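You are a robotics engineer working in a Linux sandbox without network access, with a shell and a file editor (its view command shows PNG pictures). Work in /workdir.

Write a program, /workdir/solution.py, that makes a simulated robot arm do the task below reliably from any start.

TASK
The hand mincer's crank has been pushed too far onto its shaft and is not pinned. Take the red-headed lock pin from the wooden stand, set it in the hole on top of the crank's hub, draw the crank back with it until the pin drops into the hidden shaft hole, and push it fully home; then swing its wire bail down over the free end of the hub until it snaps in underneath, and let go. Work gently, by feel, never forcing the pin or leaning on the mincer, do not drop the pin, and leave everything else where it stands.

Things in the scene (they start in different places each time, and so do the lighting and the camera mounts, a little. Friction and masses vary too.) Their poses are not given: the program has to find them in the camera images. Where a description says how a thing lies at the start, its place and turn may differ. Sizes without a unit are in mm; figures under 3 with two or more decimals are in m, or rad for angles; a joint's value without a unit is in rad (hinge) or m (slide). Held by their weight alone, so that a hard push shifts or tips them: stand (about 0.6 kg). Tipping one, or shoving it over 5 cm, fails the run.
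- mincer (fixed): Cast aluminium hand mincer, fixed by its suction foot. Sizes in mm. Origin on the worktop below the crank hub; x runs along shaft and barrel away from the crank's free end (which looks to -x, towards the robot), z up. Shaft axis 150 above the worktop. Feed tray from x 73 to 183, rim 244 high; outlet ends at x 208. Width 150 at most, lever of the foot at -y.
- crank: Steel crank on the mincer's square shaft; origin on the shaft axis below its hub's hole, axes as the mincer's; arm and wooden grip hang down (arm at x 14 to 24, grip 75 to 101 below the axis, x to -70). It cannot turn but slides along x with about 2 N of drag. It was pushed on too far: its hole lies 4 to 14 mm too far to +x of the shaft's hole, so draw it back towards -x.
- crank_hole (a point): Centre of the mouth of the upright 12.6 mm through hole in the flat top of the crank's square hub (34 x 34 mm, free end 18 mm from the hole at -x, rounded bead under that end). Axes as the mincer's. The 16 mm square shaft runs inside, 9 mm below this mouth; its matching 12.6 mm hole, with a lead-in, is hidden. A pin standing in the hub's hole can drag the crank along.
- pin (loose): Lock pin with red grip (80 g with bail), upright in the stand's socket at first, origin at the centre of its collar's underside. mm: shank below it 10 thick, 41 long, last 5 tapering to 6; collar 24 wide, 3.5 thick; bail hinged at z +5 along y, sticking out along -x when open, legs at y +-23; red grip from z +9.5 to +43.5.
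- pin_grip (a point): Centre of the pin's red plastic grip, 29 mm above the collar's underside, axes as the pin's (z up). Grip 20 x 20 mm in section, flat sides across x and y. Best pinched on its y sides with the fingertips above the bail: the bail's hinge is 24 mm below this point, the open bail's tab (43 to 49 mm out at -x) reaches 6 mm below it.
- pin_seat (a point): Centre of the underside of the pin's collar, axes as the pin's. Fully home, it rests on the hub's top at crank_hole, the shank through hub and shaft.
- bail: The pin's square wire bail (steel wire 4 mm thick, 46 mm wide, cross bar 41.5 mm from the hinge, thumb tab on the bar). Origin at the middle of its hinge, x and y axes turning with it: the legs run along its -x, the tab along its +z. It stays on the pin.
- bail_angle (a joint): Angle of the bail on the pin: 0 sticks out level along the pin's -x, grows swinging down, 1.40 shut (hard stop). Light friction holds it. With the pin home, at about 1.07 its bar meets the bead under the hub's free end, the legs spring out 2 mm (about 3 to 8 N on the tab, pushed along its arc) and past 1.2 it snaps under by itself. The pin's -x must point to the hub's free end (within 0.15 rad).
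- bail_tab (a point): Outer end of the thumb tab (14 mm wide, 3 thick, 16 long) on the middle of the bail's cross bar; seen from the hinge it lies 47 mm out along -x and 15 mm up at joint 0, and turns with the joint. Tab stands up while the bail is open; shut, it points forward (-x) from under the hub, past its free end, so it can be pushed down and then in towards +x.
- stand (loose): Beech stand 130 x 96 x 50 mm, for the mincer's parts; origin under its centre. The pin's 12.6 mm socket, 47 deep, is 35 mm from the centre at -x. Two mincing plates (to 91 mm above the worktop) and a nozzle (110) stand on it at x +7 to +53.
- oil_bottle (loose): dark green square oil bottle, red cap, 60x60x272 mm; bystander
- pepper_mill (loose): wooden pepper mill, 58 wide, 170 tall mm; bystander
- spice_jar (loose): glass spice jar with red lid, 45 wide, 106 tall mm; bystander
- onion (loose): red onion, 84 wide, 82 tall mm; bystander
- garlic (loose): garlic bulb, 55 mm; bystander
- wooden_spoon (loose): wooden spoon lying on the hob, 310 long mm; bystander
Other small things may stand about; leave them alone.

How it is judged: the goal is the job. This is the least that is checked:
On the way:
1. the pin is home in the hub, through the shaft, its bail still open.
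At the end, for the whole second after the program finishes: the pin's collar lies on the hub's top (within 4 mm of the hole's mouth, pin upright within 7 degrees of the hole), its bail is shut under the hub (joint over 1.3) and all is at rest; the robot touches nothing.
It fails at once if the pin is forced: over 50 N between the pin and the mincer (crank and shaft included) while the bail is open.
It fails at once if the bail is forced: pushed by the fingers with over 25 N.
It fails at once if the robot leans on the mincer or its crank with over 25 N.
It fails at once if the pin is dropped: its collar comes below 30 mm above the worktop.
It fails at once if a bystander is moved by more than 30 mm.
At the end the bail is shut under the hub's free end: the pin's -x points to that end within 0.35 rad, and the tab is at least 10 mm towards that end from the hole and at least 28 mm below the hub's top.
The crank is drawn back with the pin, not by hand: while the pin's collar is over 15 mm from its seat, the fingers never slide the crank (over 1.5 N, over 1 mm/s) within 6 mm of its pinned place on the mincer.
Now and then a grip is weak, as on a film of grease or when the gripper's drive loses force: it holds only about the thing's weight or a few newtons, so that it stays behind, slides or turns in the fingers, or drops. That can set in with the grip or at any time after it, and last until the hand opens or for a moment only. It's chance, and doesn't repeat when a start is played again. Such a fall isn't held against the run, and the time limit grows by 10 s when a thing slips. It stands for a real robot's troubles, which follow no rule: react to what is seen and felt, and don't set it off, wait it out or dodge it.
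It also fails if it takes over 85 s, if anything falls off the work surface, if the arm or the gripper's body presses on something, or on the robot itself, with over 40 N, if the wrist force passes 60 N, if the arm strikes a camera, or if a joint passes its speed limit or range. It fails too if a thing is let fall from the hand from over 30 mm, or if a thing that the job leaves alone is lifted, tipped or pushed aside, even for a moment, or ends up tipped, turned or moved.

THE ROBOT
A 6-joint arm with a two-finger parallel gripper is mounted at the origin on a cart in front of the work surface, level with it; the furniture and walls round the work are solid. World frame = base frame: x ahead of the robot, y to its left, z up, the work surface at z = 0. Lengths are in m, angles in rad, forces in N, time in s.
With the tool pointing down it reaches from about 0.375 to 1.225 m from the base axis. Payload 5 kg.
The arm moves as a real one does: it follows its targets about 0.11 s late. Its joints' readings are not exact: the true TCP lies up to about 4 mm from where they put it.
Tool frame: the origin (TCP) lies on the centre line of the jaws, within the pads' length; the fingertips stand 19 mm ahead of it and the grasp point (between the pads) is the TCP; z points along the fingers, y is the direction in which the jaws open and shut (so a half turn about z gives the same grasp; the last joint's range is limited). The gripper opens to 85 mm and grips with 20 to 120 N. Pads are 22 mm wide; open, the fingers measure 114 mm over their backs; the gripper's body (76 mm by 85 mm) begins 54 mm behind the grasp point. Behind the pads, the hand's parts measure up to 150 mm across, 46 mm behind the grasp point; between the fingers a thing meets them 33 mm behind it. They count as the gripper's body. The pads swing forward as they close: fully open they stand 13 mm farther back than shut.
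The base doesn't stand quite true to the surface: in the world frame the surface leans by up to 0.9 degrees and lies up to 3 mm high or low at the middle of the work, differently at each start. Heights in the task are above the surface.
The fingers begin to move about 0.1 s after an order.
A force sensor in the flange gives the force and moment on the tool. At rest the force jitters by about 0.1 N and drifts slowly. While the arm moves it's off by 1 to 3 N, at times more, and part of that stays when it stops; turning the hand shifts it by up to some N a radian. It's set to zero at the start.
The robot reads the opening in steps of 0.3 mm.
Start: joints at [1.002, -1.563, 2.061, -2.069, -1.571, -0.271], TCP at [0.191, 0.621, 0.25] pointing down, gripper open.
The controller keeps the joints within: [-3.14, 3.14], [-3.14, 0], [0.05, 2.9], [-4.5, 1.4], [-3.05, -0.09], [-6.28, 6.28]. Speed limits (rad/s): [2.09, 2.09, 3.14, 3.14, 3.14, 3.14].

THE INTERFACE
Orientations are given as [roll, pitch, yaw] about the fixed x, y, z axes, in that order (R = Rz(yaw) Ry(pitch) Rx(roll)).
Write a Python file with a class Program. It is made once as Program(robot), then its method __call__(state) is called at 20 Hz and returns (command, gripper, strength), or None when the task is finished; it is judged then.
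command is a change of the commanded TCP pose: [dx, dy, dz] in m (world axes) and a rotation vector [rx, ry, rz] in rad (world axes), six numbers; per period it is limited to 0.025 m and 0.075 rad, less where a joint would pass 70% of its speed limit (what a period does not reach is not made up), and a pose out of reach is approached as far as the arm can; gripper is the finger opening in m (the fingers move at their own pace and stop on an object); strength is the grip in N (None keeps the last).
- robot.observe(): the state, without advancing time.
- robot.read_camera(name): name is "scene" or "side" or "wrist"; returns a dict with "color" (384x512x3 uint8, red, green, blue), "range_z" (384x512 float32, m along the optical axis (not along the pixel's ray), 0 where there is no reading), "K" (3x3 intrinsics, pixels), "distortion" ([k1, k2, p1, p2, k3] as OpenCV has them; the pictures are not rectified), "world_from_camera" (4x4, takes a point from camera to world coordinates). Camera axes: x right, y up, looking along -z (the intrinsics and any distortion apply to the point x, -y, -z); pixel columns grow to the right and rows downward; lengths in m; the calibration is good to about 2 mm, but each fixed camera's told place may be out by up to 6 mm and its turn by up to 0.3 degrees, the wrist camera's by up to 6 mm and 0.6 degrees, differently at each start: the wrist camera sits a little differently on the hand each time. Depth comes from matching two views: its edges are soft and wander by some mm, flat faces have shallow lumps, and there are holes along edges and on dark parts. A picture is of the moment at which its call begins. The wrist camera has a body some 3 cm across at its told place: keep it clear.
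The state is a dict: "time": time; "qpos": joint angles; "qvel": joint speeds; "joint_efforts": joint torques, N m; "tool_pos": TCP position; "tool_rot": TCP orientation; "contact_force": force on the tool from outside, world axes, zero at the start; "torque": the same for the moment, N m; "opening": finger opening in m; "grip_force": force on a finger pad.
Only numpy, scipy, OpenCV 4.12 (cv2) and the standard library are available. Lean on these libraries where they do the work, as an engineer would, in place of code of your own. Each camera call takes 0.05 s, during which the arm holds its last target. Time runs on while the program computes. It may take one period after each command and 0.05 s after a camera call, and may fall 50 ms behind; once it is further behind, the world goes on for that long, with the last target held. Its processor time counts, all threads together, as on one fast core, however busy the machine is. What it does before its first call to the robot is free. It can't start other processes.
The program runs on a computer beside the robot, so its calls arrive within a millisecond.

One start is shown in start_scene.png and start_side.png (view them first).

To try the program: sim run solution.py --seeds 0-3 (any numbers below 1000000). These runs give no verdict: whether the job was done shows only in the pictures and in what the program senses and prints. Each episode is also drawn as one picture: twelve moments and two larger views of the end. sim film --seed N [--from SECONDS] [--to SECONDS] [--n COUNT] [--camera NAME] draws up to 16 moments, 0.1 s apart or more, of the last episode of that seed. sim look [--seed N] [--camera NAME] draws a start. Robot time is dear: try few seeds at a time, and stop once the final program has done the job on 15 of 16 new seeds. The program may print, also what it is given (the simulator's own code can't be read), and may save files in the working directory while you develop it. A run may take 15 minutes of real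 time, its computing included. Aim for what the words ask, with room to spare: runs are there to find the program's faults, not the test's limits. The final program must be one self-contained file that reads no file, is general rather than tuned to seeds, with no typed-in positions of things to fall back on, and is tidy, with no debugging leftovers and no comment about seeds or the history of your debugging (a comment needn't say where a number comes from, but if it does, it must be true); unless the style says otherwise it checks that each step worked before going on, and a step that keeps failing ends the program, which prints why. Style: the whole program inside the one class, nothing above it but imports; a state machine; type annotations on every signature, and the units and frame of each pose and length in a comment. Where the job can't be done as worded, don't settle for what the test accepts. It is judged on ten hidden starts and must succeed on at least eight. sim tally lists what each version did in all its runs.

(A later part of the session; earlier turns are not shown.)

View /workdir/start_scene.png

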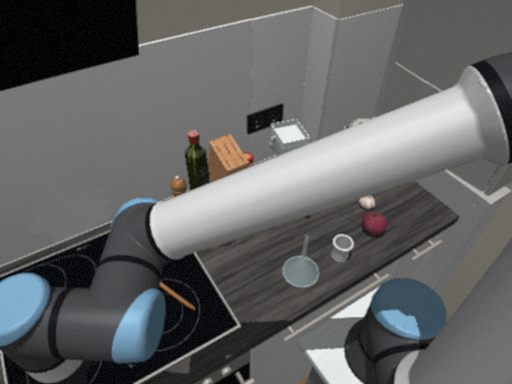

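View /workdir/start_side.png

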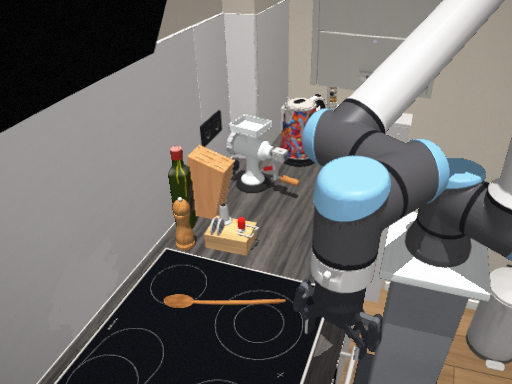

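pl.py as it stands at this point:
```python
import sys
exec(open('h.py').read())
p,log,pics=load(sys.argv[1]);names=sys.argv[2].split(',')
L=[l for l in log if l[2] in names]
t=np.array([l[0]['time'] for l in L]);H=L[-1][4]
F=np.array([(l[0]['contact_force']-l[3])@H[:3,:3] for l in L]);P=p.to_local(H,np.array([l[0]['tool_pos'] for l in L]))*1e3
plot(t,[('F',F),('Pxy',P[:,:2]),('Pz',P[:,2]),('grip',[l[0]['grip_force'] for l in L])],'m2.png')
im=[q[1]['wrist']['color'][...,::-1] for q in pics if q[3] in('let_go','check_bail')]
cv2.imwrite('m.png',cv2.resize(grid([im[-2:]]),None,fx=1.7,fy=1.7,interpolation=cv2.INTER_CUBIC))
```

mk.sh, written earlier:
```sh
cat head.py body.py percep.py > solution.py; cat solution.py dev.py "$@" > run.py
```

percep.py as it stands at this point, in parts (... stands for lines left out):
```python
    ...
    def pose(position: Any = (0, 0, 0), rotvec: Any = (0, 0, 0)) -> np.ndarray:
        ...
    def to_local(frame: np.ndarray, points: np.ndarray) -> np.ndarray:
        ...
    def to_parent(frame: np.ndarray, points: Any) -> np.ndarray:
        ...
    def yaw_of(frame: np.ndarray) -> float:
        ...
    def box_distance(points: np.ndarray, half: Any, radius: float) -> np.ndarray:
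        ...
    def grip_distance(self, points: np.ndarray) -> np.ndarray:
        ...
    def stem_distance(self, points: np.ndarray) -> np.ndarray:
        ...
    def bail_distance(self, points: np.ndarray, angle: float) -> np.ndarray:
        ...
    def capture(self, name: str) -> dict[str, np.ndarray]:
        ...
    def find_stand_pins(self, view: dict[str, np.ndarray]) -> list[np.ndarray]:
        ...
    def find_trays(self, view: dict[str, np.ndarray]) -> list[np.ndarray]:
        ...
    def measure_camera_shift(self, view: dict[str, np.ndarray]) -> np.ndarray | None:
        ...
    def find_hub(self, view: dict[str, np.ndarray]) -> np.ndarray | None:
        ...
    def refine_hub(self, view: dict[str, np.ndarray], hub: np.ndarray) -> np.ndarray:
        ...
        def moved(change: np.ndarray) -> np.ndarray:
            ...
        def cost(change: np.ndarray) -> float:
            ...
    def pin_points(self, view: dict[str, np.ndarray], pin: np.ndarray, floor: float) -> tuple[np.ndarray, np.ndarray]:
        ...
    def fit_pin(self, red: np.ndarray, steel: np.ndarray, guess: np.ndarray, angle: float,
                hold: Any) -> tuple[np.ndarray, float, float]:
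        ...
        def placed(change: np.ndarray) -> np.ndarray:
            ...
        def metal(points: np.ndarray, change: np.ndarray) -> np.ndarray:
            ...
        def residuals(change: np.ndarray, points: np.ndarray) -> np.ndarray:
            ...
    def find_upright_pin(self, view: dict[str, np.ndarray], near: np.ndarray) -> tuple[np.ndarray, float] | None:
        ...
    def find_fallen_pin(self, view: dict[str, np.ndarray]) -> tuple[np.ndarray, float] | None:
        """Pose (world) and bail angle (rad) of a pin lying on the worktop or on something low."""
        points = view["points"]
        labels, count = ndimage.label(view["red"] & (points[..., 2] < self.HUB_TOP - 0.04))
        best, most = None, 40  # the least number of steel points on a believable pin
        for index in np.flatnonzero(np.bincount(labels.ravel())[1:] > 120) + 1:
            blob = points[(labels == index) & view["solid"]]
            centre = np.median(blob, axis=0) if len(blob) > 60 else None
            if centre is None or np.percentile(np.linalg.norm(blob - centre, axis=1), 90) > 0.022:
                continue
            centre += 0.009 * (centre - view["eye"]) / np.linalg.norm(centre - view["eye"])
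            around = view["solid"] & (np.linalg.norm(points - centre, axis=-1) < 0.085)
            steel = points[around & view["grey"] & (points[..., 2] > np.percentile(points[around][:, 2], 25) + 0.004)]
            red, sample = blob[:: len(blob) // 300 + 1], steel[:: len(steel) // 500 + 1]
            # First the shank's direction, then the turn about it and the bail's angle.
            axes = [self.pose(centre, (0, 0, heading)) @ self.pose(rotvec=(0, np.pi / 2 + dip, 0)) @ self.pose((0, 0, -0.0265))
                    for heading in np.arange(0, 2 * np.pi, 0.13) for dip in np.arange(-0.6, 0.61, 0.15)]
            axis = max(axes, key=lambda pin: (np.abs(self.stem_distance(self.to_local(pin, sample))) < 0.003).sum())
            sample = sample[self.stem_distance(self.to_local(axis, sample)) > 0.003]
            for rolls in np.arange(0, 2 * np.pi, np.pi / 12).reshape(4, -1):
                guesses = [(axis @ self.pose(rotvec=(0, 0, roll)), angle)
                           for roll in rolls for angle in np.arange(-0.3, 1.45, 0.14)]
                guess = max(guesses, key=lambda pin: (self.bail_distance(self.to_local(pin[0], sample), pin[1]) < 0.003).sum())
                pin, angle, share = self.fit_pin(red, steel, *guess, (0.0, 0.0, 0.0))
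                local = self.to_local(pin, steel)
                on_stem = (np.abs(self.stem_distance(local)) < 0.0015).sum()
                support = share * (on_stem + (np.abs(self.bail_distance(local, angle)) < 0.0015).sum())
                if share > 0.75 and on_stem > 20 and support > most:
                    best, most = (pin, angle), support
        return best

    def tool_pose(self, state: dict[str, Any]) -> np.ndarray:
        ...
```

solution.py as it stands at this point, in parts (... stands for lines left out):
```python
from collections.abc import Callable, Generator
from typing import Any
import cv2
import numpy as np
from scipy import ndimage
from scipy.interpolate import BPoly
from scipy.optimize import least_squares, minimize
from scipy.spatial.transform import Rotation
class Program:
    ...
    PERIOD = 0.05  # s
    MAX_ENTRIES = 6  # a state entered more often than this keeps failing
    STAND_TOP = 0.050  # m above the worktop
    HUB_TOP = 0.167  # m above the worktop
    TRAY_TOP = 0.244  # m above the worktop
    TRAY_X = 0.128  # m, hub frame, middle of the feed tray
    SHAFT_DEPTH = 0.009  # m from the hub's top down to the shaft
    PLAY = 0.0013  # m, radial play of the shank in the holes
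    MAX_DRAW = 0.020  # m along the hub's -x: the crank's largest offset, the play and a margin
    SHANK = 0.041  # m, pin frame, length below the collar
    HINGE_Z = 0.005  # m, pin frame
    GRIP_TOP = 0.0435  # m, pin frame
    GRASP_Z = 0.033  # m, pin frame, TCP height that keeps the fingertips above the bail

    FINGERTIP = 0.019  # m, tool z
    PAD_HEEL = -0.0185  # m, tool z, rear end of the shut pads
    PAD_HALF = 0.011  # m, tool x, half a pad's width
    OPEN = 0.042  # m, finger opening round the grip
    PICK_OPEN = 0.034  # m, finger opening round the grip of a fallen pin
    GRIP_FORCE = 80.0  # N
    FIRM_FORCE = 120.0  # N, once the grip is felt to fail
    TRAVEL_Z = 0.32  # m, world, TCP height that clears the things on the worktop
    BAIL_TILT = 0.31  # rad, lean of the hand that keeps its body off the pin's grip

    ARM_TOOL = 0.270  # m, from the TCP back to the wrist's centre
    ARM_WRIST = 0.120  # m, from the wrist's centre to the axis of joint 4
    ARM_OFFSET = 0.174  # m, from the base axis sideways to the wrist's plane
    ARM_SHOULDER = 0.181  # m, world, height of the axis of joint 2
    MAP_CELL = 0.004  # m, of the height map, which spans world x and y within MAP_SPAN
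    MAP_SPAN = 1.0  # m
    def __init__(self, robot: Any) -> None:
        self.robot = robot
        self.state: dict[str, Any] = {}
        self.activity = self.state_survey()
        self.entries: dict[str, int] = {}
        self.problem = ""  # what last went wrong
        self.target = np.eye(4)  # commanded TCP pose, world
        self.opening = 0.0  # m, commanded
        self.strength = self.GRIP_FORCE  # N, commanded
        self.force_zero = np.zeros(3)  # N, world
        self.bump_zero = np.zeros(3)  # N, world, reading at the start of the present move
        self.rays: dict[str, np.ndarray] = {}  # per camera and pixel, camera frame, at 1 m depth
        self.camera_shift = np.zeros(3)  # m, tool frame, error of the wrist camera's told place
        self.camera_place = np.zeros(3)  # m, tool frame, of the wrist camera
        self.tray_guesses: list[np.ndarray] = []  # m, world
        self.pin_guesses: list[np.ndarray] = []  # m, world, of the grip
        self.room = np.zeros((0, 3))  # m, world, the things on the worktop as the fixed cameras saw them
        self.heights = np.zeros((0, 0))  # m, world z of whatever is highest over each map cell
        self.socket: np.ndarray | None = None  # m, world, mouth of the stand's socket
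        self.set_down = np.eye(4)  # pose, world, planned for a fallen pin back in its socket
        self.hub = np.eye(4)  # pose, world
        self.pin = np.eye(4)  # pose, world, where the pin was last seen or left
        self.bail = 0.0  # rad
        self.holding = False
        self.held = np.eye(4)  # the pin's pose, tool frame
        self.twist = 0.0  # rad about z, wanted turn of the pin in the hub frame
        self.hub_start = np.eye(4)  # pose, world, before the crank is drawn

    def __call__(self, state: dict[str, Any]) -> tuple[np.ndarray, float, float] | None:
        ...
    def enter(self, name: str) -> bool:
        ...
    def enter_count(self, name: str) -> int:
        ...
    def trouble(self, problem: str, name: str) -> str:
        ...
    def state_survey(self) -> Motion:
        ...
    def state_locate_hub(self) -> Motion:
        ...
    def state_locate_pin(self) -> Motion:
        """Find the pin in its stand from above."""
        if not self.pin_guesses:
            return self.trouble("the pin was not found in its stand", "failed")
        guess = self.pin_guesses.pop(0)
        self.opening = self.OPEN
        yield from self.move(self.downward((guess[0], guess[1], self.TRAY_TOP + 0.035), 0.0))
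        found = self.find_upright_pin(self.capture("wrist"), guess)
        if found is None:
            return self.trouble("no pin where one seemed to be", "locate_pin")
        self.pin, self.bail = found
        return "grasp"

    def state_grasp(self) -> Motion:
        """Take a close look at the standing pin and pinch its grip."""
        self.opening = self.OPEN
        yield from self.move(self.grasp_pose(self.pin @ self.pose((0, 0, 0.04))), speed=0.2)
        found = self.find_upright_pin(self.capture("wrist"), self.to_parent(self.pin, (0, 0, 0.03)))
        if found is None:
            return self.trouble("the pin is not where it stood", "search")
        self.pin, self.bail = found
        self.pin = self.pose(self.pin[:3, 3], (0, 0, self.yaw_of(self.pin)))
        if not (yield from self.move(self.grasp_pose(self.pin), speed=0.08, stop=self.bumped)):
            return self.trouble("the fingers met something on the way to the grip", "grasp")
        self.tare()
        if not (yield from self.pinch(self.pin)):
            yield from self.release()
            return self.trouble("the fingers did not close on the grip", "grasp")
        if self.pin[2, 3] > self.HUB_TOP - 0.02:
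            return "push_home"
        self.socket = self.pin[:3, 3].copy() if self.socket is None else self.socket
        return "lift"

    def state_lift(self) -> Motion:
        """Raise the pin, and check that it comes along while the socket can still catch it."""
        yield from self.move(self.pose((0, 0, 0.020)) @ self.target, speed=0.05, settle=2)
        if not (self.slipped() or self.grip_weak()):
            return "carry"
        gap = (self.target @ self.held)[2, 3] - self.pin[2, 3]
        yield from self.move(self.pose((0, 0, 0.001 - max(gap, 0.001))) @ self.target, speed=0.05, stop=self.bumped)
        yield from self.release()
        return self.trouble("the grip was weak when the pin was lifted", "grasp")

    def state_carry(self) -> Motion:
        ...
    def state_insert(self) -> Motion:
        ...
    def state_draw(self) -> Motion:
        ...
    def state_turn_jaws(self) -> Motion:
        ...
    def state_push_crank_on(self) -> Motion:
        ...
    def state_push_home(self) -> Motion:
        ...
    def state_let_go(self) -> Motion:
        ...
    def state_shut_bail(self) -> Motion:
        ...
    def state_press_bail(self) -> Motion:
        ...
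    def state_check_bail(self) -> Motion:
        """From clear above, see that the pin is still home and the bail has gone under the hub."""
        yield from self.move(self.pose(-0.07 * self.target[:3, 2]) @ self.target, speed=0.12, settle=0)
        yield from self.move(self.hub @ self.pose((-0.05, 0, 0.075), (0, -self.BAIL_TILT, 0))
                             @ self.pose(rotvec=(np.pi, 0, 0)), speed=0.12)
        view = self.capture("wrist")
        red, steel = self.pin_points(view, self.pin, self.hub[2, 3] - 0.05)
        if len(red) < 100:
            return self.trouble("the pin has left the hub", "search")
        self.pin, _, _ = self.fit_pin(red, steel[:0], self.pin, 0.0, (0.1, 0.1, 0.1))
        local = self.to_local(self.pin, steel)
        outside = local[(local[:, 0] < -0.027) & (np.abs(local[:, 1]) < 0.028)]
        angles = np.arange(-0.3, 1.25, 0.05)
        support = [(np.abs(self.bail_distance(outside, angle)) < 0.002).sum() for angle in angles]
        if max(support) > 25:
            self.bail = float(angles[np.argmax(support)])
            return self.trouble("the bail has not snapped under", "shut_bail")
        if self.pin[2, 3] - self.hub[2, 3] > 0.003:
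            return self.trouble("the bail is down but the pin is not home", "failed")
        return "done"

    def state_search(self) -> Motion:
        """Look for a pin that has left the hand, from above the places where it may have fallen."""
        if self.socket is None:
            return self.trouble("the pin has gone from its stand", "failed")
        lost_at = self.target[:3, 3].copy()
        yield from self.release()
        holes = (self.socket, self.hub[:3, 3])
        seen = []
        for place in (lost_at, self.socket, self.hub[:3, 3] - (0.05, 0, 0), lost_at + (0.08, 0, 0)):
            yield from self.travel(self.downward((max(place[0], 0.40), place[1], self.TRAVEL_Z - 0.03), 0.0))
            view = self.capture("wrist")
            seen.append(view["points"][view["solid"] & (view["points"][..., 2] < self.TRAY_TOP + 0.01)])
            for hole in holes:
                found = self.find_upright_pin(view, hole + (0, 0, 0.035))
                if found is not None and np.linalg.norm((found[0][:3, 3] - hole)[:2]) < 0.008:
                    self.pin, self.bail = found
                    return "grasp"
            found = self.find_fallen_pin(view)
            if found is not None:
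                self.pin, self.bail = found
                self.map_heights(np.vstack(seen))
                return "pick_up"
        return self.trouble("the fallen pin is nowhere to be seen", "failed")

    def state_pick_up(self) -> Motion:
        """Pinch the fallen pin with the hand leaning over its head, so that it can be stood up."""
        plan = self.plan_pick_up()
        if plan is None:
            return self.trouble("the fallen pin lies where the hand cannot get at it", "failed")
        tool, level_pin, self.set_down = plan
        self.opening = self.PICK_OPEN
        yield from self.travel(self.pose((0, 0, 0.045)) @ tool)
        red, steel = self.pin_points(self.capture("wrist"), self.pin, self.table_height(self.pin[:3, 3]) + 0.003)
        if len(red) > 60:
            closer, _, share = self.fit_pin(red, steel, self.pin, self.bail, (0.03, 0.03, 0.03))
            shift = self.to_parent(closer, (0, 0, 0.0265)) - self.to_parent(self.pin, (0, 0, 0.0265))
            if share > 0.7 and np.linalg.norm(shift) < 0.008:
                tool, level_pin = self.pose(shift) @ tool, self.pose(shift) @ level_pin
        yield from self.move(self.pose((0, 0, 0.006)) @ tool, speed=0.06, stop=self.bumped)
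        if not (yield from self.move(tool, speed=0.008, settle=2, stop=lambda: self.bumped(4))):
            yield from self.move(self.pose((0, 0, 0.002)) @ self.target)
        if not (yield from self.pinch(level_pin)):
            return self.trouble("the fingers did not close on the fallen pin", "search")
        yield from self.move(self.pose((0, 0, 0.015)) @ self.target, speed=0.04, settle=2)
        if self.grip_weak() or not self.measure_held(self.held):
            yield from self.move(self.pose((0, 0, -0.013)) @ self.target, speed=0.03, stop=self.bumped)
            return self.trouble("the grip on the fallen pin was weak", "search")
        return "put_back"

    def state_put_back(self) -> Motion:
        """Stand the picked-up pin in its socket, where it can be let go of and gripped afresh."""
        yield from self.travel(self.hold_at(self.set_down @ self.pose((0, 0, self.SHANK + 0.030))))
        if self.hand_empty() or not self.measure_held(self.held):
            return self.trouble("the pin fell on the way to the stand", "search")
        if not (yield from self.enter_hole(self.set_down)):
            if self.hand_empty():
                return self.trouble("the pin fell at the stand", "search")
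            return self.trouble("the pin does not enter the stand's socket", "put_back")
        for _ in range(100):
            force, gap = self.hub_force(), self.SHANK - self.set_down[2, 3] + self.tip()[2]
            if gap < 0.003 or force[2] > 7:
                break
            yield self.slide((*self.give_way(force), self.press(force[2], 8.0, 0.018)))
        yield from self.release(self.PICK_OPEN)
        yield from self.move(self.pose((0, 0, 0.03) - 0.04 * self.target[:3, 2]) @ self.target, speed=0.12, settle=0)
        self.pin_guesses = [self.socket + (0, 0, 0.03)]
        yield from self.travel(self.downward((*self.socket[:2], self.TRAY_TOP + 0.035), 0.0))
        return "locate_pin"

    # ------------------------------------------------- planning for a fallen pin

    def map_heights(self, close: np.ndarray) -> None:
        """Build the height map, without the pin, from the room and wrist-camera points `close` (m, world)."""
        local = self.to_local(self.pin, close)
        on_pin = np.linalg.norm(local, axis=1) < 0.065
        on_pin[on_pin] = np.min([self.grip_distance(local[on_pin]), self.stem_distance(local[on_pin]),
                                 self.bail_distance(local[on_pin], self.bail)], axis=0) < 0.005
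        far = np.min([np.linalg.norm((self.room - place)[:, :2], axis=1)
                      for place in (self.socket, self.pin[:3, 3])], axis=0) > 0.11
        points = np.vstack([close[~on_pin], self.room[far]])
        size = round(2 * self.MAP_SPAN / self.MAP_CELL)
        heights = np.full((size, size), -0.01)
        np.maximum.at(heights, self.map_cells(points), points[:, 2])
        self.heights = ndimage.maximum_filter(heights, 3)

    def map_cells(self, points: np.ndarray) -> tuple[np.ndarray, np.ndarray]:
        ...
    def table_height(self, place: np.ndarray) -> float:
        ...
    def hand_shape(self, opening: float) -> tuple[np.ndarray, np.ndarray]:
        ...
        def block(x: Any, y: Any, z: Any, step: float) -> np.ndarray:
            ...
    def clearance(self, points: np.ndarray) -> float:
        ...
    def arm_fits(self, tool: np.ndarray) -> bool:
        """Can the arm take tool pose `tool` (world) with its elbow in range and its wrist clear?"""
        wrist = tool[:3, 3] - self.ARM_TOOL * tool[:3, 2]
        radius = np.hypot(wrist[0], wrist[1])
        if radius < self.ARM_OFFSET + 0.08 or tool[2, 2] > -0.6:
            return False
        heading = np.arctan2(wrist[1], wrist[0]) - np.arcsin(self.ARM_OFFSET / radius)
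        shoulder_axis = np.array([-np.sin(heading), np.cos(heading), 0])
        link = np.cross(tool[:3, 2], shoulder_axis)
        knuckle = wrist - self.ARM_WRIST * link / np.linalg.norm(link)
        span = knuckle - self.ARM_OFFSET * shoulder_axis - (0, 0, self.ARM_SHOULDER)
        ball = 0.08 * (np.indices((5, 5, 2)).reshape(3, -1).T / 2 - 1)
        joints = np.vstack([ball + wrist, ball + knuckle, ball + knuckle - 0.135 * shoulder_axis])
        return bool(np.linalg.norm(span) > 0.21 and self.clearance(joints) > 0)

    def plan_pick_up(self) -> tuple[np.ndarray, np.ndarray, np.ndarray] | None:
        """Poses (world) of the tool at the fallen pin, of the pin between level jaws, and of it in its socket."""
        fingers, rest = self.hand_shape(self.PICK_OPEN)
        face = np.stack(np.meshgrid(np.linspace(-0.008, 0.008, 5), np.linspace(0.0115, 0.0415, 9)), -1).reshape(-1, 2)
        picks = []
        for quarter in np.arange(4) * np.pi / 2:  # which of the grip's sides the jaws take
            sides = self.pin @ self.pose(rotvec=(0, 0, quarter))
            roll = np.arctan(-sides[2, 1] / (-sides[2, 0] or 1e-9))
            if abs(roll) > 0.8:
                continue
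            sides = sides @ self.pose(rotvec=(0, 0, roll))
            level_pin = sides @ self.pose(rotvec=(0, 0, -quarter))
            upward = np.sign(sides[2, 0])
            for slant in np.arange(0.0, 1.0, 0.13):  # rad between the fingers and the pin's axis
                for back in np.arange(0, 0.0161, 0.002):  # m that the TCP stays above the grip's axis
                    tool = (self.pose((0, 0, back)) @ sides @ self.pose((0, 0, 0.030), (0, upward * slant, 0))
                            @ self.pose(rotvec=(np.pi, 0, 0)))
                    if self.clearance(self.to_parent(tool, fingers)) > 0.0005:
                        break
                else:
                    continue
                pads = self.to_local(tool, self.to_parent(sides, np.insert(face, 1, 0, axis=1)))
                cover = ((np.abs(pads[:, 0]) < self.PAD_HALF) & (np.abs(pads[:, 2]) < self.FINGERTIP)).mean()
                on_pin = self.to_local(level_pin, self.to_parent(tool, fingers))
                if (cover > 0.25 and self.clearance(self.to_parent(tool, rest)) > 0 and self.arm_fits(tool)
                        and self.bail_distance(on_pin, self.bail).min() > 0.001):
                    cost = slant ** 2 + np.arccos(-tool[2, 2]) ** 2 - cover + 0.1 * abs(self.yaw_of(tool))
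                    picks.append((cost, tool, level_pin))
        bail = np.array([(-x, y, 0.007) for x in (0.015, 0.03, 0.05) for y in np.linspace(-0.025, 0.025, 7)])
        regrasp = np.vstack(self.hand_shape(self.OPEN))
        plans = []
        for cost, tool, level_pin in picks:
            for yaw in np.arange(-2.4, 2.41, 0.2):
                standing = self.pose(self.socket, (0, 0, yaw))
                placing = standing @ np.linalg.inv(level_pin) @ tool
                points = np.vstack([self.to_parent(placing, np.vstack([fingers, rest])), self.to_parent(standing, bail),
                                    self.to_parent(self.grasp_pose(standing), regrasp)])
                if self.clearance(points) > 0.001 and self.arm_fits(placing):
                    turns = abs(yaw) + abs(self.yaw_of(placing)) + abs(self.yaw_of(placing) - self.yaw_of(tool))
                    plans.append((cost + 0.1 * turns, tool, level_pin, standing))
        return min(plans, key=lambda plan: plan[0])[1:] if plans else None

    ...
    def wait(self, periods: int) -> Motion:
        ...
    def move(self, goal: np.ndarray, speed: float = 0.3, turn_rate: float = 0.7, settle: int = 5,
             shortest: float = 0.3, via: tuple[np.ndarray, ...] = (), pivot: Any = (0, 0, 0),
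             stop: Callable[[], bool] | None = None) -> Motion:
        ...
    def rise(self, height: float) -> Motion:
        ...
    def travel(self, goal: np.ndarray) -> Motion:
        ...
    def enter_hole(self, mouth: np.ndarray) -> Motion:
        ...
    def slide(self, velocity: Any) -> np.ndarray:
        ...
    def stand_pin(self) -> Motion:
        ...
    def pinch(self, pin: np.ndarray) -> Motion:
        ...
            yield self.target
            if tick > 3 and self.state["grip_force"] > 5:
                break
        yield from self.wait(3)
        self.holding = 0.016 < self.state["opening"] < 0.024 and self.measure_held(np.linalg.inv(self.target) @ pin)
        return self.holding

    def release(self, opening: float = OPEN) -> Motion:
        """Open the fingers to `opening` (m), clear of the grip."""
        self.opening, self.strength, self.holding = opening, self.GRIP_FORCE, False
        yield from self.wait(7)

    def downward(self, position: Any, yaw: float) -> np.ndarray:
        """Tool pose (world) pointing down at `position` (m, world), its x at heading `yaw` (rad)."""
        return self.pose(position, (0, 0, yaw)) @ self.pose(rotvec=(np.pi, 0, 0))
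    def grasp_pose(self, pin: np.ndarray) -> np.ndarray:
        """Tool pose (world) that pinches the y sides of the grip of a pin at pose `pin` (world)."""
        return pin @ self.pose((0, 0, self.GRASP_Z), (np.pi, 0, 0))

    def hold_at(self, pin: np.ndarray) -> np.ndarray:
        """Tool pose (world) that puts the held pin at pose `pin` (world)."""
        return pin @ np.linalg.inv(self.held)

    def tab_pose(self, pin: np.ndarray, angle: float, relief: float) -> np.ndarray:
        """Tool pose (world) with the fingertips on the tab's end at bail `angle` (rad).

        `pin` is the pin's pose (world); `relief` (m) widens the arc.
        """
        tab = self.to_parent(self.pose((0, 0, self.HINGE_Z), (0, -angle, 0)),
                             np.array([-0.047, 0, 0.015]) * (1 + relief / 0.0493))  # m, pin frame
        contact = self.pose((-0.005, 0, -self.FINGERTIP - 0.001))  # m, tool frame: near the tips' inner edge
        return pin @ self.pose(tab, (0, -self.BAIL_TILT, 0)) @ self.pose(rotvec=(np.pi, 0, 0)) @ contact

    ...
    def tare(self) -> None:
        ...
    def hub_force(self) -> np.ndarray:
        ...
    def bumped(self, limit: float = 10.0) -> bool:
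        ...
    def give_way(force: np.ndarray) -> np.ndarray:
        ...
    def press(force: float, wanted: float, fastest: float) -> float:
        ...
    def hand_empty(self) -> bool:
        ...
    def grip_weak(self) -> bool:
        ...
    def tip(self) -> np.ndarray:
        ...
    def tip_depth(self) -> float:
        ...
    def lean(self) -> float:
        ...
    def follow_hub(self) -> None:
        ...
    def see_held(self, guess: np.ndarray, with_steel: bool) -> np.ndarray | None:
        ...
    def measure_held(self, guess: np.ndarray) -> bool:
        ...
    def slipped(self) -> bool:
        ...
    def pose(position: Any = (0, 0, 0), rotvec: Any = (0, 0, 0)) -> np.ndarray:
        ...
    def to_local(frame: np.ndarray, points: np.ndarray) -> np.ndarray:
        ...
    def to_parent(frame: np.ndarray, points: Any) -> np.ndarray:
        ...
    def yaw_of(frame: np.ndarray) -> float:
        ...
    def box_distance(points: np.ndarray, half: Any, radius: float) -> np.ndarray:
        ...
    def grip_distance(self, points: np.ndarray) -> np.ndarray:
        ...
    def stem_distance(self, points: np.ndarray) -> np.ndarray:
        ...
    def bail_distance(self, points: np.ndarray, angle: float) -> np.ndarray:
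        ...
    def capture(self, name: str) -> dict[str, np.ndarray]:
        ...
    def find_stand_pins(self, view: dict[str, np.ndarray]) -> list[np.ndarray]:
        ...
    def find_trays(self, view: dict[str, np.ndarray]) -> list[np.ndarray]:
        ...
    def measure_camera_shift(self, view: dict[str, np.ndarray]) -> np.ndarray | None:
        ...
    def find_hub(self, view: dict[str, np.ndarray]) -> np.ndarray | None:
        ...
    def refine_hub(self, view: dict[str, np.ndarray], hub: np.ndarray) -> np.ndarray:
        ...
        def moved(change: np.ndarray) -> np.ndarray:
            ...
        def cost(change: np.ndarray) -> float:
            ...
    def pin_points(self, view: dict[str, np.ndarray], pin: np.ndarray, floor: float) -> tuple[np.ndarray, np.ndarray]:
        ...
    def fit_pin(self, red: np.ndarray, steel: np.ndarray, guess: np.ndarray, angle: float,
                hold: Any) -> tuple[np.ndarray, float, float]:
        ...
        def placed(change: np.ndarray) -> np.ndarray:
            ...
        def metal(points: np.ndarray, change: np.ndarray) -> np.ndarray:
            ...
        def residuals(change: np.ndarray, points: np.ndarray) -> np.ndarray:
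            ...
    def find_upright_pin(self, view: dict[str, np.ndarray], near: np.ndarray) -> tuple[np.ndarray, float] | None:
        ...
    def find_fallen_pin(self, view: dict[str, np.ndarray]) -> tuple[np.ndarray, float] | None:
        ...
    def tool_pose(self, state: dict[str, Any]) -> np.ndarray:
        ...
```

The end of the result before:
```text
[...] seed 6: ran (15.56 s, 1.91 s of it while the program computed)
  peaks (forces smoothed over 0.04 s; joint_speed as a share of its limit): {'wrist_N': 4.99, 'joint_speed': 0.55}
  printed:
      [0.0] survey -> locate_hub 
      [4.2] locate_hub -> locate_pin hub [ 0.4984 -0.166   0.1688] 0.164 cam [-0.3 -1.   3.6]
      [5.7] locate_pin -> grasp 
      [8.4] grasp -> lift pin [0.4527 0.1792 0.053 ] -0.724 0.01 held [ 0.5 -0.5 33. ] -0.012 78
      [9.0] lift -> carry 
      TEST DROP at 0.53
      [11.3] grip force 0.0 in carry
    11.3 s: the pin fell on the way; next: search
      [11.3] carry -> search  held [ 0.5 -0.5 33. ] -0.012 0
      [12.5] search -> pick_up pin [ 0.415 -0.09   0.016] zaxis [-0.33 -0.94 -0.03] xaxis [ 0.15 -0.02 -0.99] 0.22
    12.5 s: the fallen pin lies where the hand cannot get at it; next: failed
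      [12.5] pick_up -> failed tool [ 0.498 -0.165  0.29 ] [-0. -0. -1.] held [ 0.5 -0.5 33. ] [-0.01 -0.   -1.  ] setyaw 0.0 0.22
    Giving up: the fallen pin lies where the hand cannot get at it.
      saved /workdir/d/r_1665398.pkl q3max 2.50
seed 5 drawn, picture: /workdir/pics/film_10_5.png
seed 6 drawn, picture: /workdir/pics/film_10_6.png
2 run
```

```bash
cd /workdir; python3 pl.py d/r_1797699.pkl turn_jaws,draw,push_home,let_go,shut_bail,press_bail,check_bail; cat > t5.py <<'E'
exec(open('h.py').read())
import sys
def model(a):
    g=np.stack(np.meshgrid(np.arange(-.055,.03,.0012),np.arange(-.03,.03,.0012),np.arange(-.05,.05,.0012)),-1).reshape(-1,3)
    d=np.min([p.grip_distance(g),p.stem_distance(g),p.bail_distance(g,a)],0);return g[abs(d)<.0003][::5]
def overlay(pic,pin,a,k=5,r=55):
    c=pic[1]['wrist'];v=V(pic);T=c['world_from_camera'].copy();T[:3,3]=v['eye']
    pr=lambda P:cv2.projectPoints(p.to_local(T,P)*(1,-1,-1),np.zeros(3),np.zeros(3),c['K'],np.array(c['distortion']))[0][:,0]
    u0,v0=np.clip(pr(pin[None,:3,3])[0].astype(int)-r,0,(512-2*r,384-2*r))
    im=cv2.resize(c['color'][v0:v0+2*r,u0:u0+2*r,::-1],None,fx=k,fy=k,interpolation=cv2.INTER_CUBIC);im2=im.copy()
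    for q in (pr(p.to_parent(pin,model(a)))-(u0,v0)+.5)*k: cv2.circle(im2,tuple(int(x) for x in q),1,(0,255,0),-1)
    return [im,im2]
def setup(fn):
    p,log,pics=load(fn);v=V(pics[0]);pts=v['points'][v['solid']&(v['points'][...,2]<.32)];p.room=pts[np.linalg.norm((pts-pics[0][0]['tool_pos'])[:,:2],axis=1)>.15]
    p.socket=[q for q in pics if q[3]=='lift'][0][5][:3,3].copy();return p,log,pics
E
cat > t6.py <<'E'
exec(open('t5.py').read())
rows=[]
for fn in sys.argv[1:]:
    p,log,pics=setup(fn);seen=[]
    for pic in pics:
        if pic[3]!='search':continue
        v=V(pic);seen.append(v["points"][v["solid"] & (v["points"][..., 2] < .254)]);t=time.time();r=p.find_fallen_pin(v);print(v['tool'][:3,3],r and r[0][:3,3],time.time()-t)
        if r: break
    row=[pic[1]['wrist']['color'][...,::-1]]+overlay(pic,*r,k=4)
    p.pin,p.bail=r;p.map_heights(np.vstack(seen));t=time.time();pl=p.plan_pick_up();print(pl and [(x[:3,3],x[:3,2],p.yaw_of(x)) for x in pl],time.time()-t)
    h=p.heights[290:440,140:340];row.append(cv2.resize(cv2.applyColorMap((np.sqrt(np.clip((h+.01)/.26,0,1))*255).astype(np.uint8),cv2.COLORMAP_TURBO)[::-1,::-1],None,fx=3,fy=3,interpolation=0))
    rows.append(row)
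cv2.imwrite('m3.png',grid(rows))
E
OMP_NUM_THREADS=1 python3 t6.py d/r_1231942.pkl d/r_1665398.pkl
```

View /workdir/m2.png

View /workdir/m.png

View /workdir/m3.png

```text
[ 0.5195 -0.123   0.29  ] None 1.133439302444458
[0.5103 0.1496 0.29  ] None 0.00247955322265625
[ 0.4693 -0.1226  0.29  ] None 2.025305986404419
[ 0.5994 -0.123   0.2899] [ 0.3602 -0.2287  0.0068] 4.018564224243164
None 0.013310432434082031
[ 0.4982 -0.1652  0.29  ] [ 0.4149 -0.0901  0.0163] 5.309210538864136
None 0.012140035629272461
```

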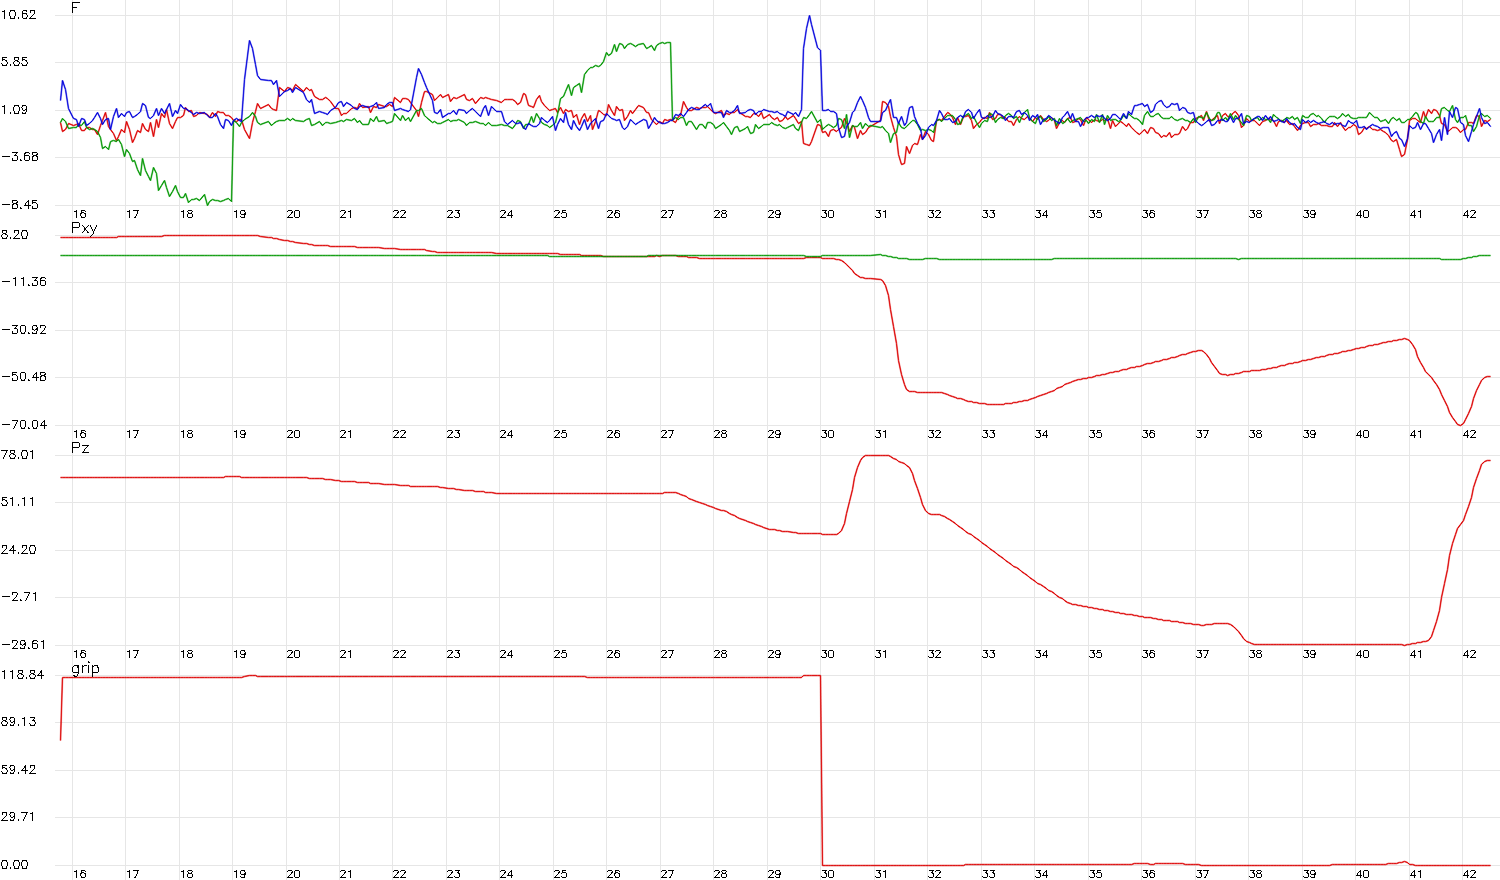

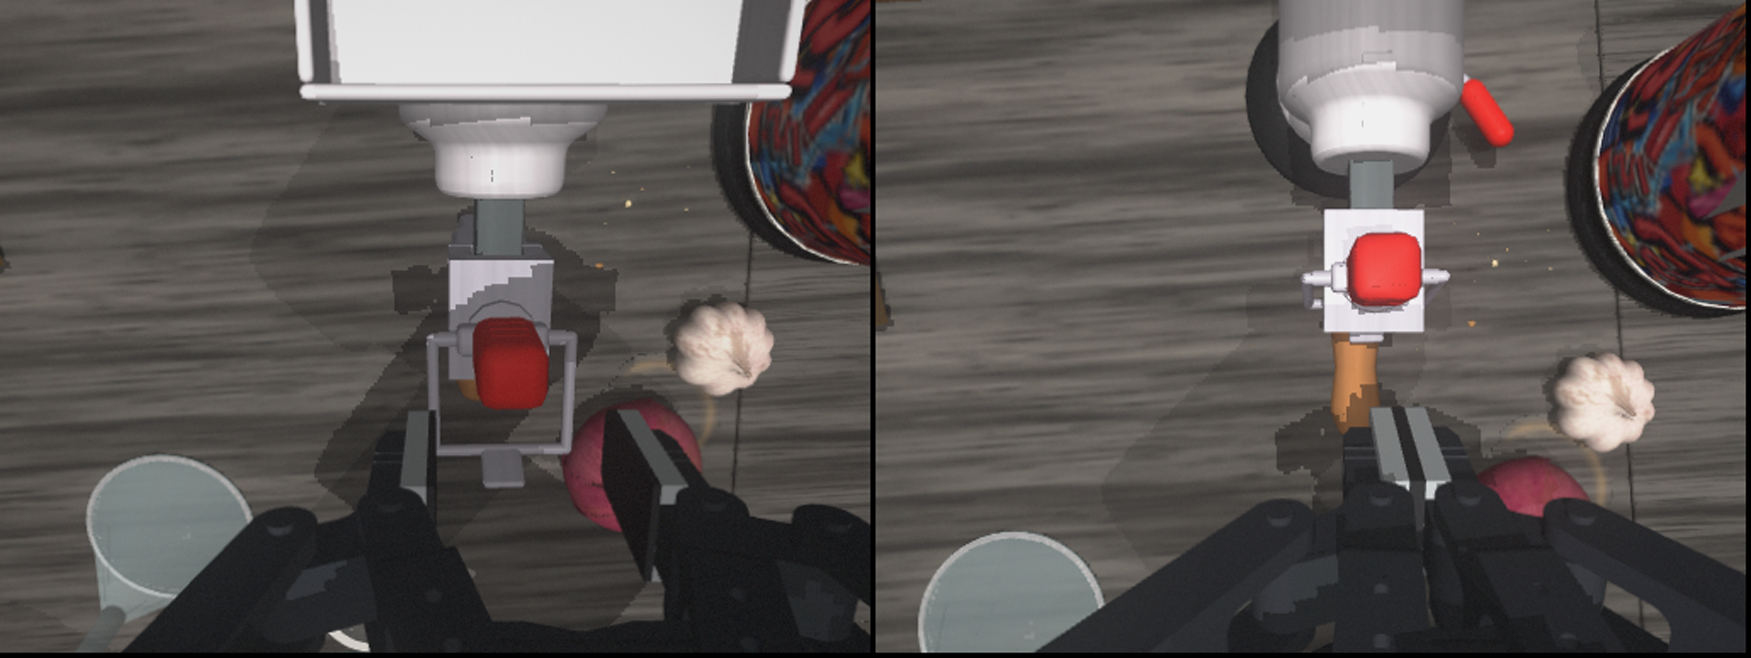

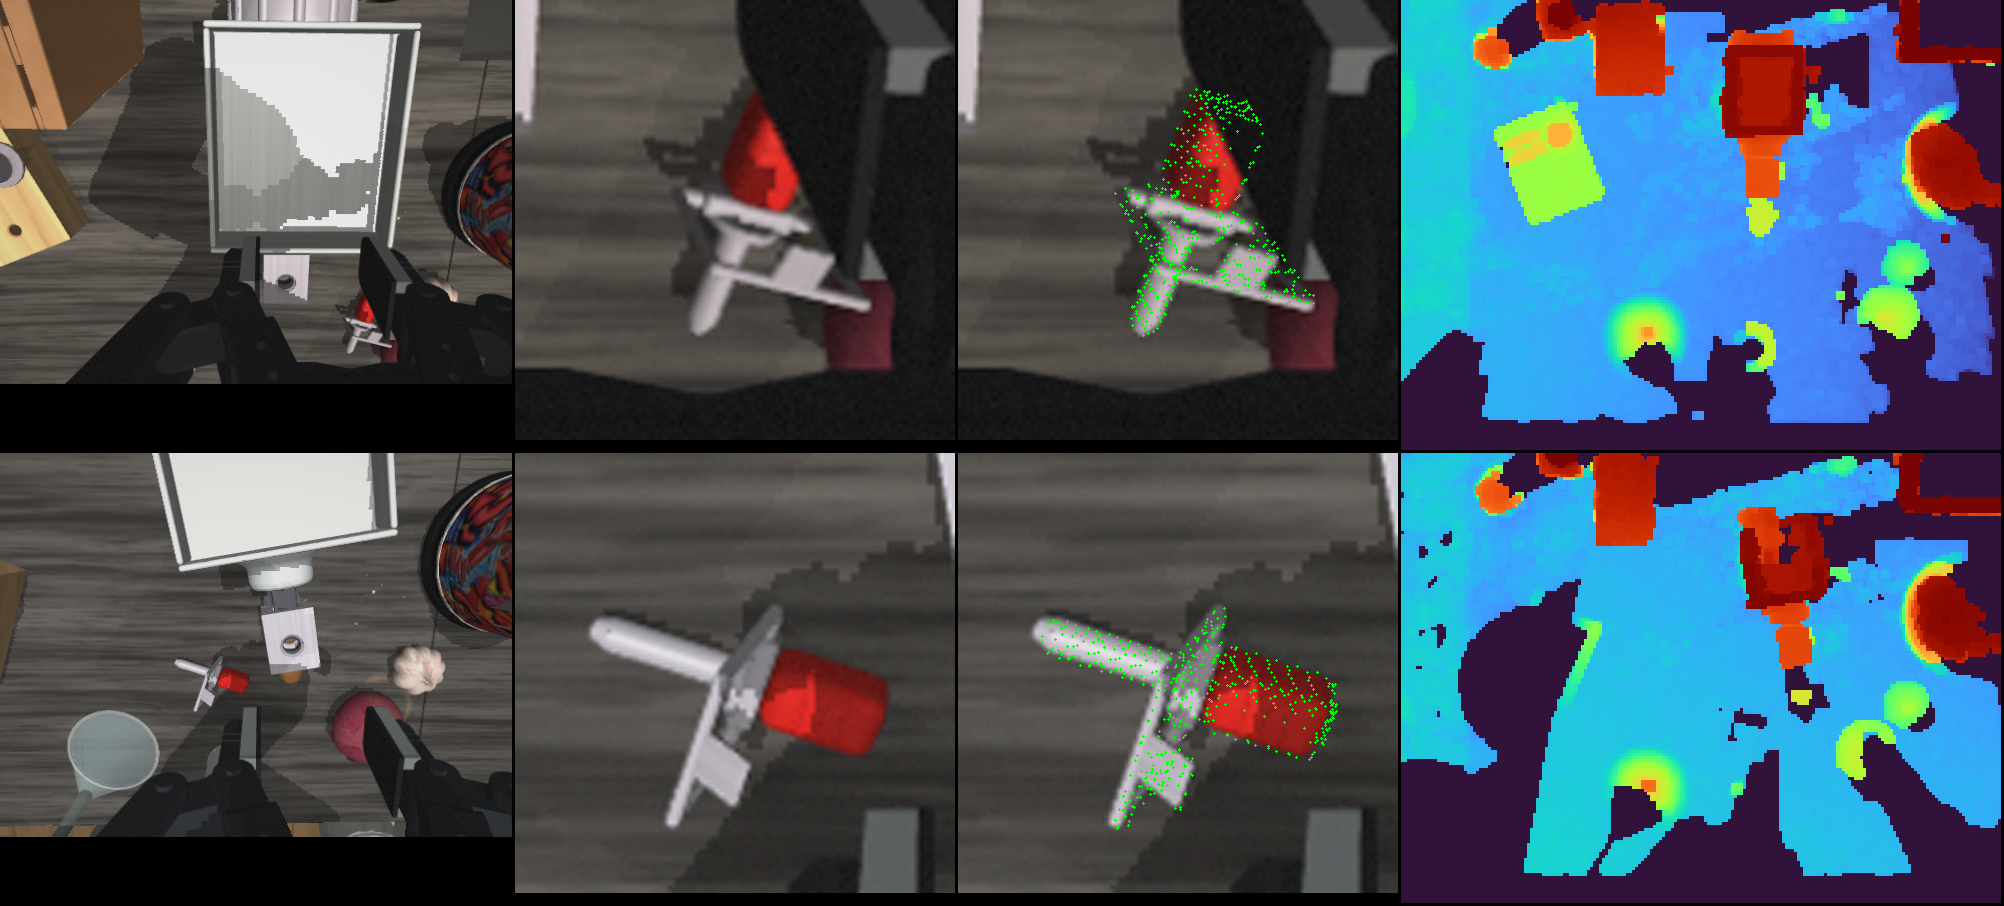

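```bash
cd /workdir; cat > ed.py <<'E'
s=''
def op(f):
    global s,fn
    fn=f;s=open(f).read()
def sv(): open(fn,'w').write(s)
def rep(a,b):
    global s
    assert s.count(a)>=1,a
    s=s.replace(a,b)
def block(a,b,new):
    global s
    i=s.index(a);j=s.index(b,i);s=s[:i]+new+s[j:]
E
python3 - <<'E'
from ed import *
op('body.py')
rep('''    OPEN = 0.042  # m, finger opening round the grip
''','''    OPEN = 0.034  # m, finger opening round the grip
''')
rep('''    PICK_OPEN = 0.034  # m, finger opening round the grip of a fallen pin
''','')
rep("self.release(self.PICK_OPEN)","self.release()")
rep("PICK_OPEN","OPEN")
rep('''    def release(self, opening: float = OPEN) -> Motion:
        """Open the fingers to `opening` (m), clear of the grip."""
        self.opening, self.strength, self.holding = opening,''','''    def release(self) -> Motion:
        """Open the fingers clear of the grip."""
        self.opening, self.strength, self.holding = self.OPEN,''')
rep('''        found = self.find_upright_pin(self.capture("wrist"), guess)
''','''        view = self.capture("wrist")
        found = self.find_upright_pin(view, guess)
''')
rep('''"locate_pin")
        self.pin, self.bail = found
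''','''"locate_pin")
        self.pin, self.bail = found
        self.round_stand = self.without_pin(self.surface_points(view))
''')
rep('''        self.heights = np.zeros''','''        self.round_stand = np.zeros((0, 3))  # m, world, the stand's surroundings by the wrist camera
        self.heights = np.zeros''')
block("        holes = (self.socket","    def state_pick_up",'''        holes = (self.socket, self.hub[:3, 3])
        places = [lost_at - (0.08, 0, 0), self.socket - (0.05, 0, 0), self.hub[:3, 3] - (0.12, 0.08, 0),
                  (self.socket + self.hub[:3, 3]) / 2 + (0.06, 0, 0)]  # m, world
        seen = []
        while places:
            place = places.pop(0)
            yield from self.travel(self.downward((max(place[0], 0.36), place[1], self.TRAVEL_Z - 0.03), 0.0))
            view = self.capture("wrist")
            seen.append(self.surface_points(view))
            for hole in holes:
                found = self.find_upright_pin(view, hole + (0, 0, 0.035))
                if found is not None and np.linalg.norm((found[0][:3, 3] - hole)[:2]) < 0.008:
                    self.pin, self.bail = found
                    return "grasp"
            found = self.find_fallen_pin(view)
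            if found is not None:
                self.pin, self.bail = found
                yield from self.travel(self.downward((max(self.pin[0, 3] - 0.05, 0.33), self.pin[1, 3], self.target[2, 3]), 0.0))
                seen.append(self.surface_points(self.capture("wrist")))
                self.map_heights(np.vstack(seen))
                return "pick_up"
        return self.trouble("the fallen pin is nowhere to be seen", "failed")

''')
rep("        while places:\n            place = places.pop(0)\n","        for place in places:\n")
block("    def map_heights(","        far = np.min",'''    def surface_points(self, view: dict[str, np.ndarray]) -> np.ndarray:
        """Points (m, world) of a wrist picture that lie below the fingers, without stray pixels."""
        return view["points"][ndimage.binary_opening(view["solid"] & (view["points"][..., 2] < self.TRAY_TOP + 0.01),
                                                     np.ones((2, 2)))]

    def without_pin(self, points: np.ndarray) -> np.ndarray:
        """Those of the points (m, world) that are not on the pin."""
        local = self.to_local(self.pin, points)
        on_pin = np.linalg.norm(local, axis=1) < 0.065
        on_pin[on_pin] = np.min([self.grip_distance(local[on_pin]), self.stem_distance(local[on_pin]),
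                                 self.bail_distance(local[on_pin], self.bail)], axis=0) < 0.007
        return points[~on_pin]

    def map_heights(self, close: np.ndarray) -> None:
        """Build the height map, without the pin, from earlier views and the points `close` (m, world)."""
''')
rep("[close[~on_pin], self.room[far]]","[self.without_pin(close), self.round_stand, self.room[far]]")
rep("tool[2, 2] > -0.6","tool[2, 2] > -0.15")
rep("np.arange(0.0, 1.0, 0.13):  # rad","np.arange(0.1, 1.41, 0.13):  # rad")
rep("self.pose((0, 0, 0.030), (0, upward","self.pose((0, 0, self.GRASP_Z), (0, upward")
rep('''                if (cover > 0.25 and''','''                x, _, z = self.to_local(tool, self.to_parent(level_pin, self.tab_end(self.bail)))
                tab_free = abs(x) > (0.0 if z > -0.031 else 0.021 if z > -0.052 else 0.040)
                if (cover > 0.25 and tab_free and''')
rep("self.arm_fits(tool)\n                        and self.bail","\n                        self.arm_fits(tool) and self.bail".replace("\n                        self.arm_fits(tool) and","self.arm_fits(tool)\n                        and"))
block("        tab = self.to_parent(self.pose((0, 0, self.HINGE_Z)","        contact = ",'''        tab = self.tab_end(angle, relief)
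''')
rep('''    def tab_pose(''','''    def tab_end(self, angle: float, relief: float = 0.0) -> np.ndarray:
        """The tab's outer end (m, pin frame) at bail `angle` (rad), `relief` (m) further from the hinge."""
        return self.to_parent(self.pose((0, 0, self.HINGE_Z), (0, -angle, 0)),
                              np.array([-0.047, 0, 0.015]) * (1 + relief / 0.0493))

    def tab_pose(''')
rep('''        regrasp = np.vstack(self.hand_shape(self.OPEN))
''','''        hand = np.vstack([fingers, rest])
''')
rep("np.vstack([fingers, rest])), self.to_parent(standing, bail)","hand), self.to_parent(standing, bail)")
rep("standing), regrasp)","standing), hand)")
sv()
op('percep.py')
rep('''            sample = sample[self.stem_distance(self.to_local(axis, sample)) > 0.003]
''','''            off_stem = self.stem_distance(self.to_local(axis, sample)) > 0.003
            if (~off_stem).sum() < 10:
                continue
            sample = sample[off_stem]
''')
sv()
op('t5.py')
rep(";return p,log,pics","""
    q=[q for q in pics if q[3]=='locate_pin'][0];v=V(q);p.pin,p.bail=p.find_upright_pin(v,p.socket+(0,0,.03));p.round_stand=p.without_pin(p.surface_points(v));return p,log,pics""")
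sv()
op('t6.py')
rep('v["points"][v["solid"] & (v["points"][..., 2] < .254)]','p.surface_points(v)')
sv()
E
sh mk.sh exp3.py; OMP_NUM_THREADS=1 python3 t6.py d/r_1231942.pkl d/r_1665398.pkl
```

```text
[ 0.5195 -0.123   0.29  ] None 1.8917181491851807
[0.5103 0.1496 0.29  ] None 0.0030481815338134766
[ 0.4693 -0.1226  0.29  ] None 2.452274799346924
[ 0.5994 -0.123   0.2899] [ 0.3602 -0.2287  0.0068] 4.084566116333008
None 0.014750480651855469
[ 0.4982 -0.1652  0.29  ] [ 0.4149 -0.0901  0.0163] 5.444894790649414
None 0.017267227172851562
```

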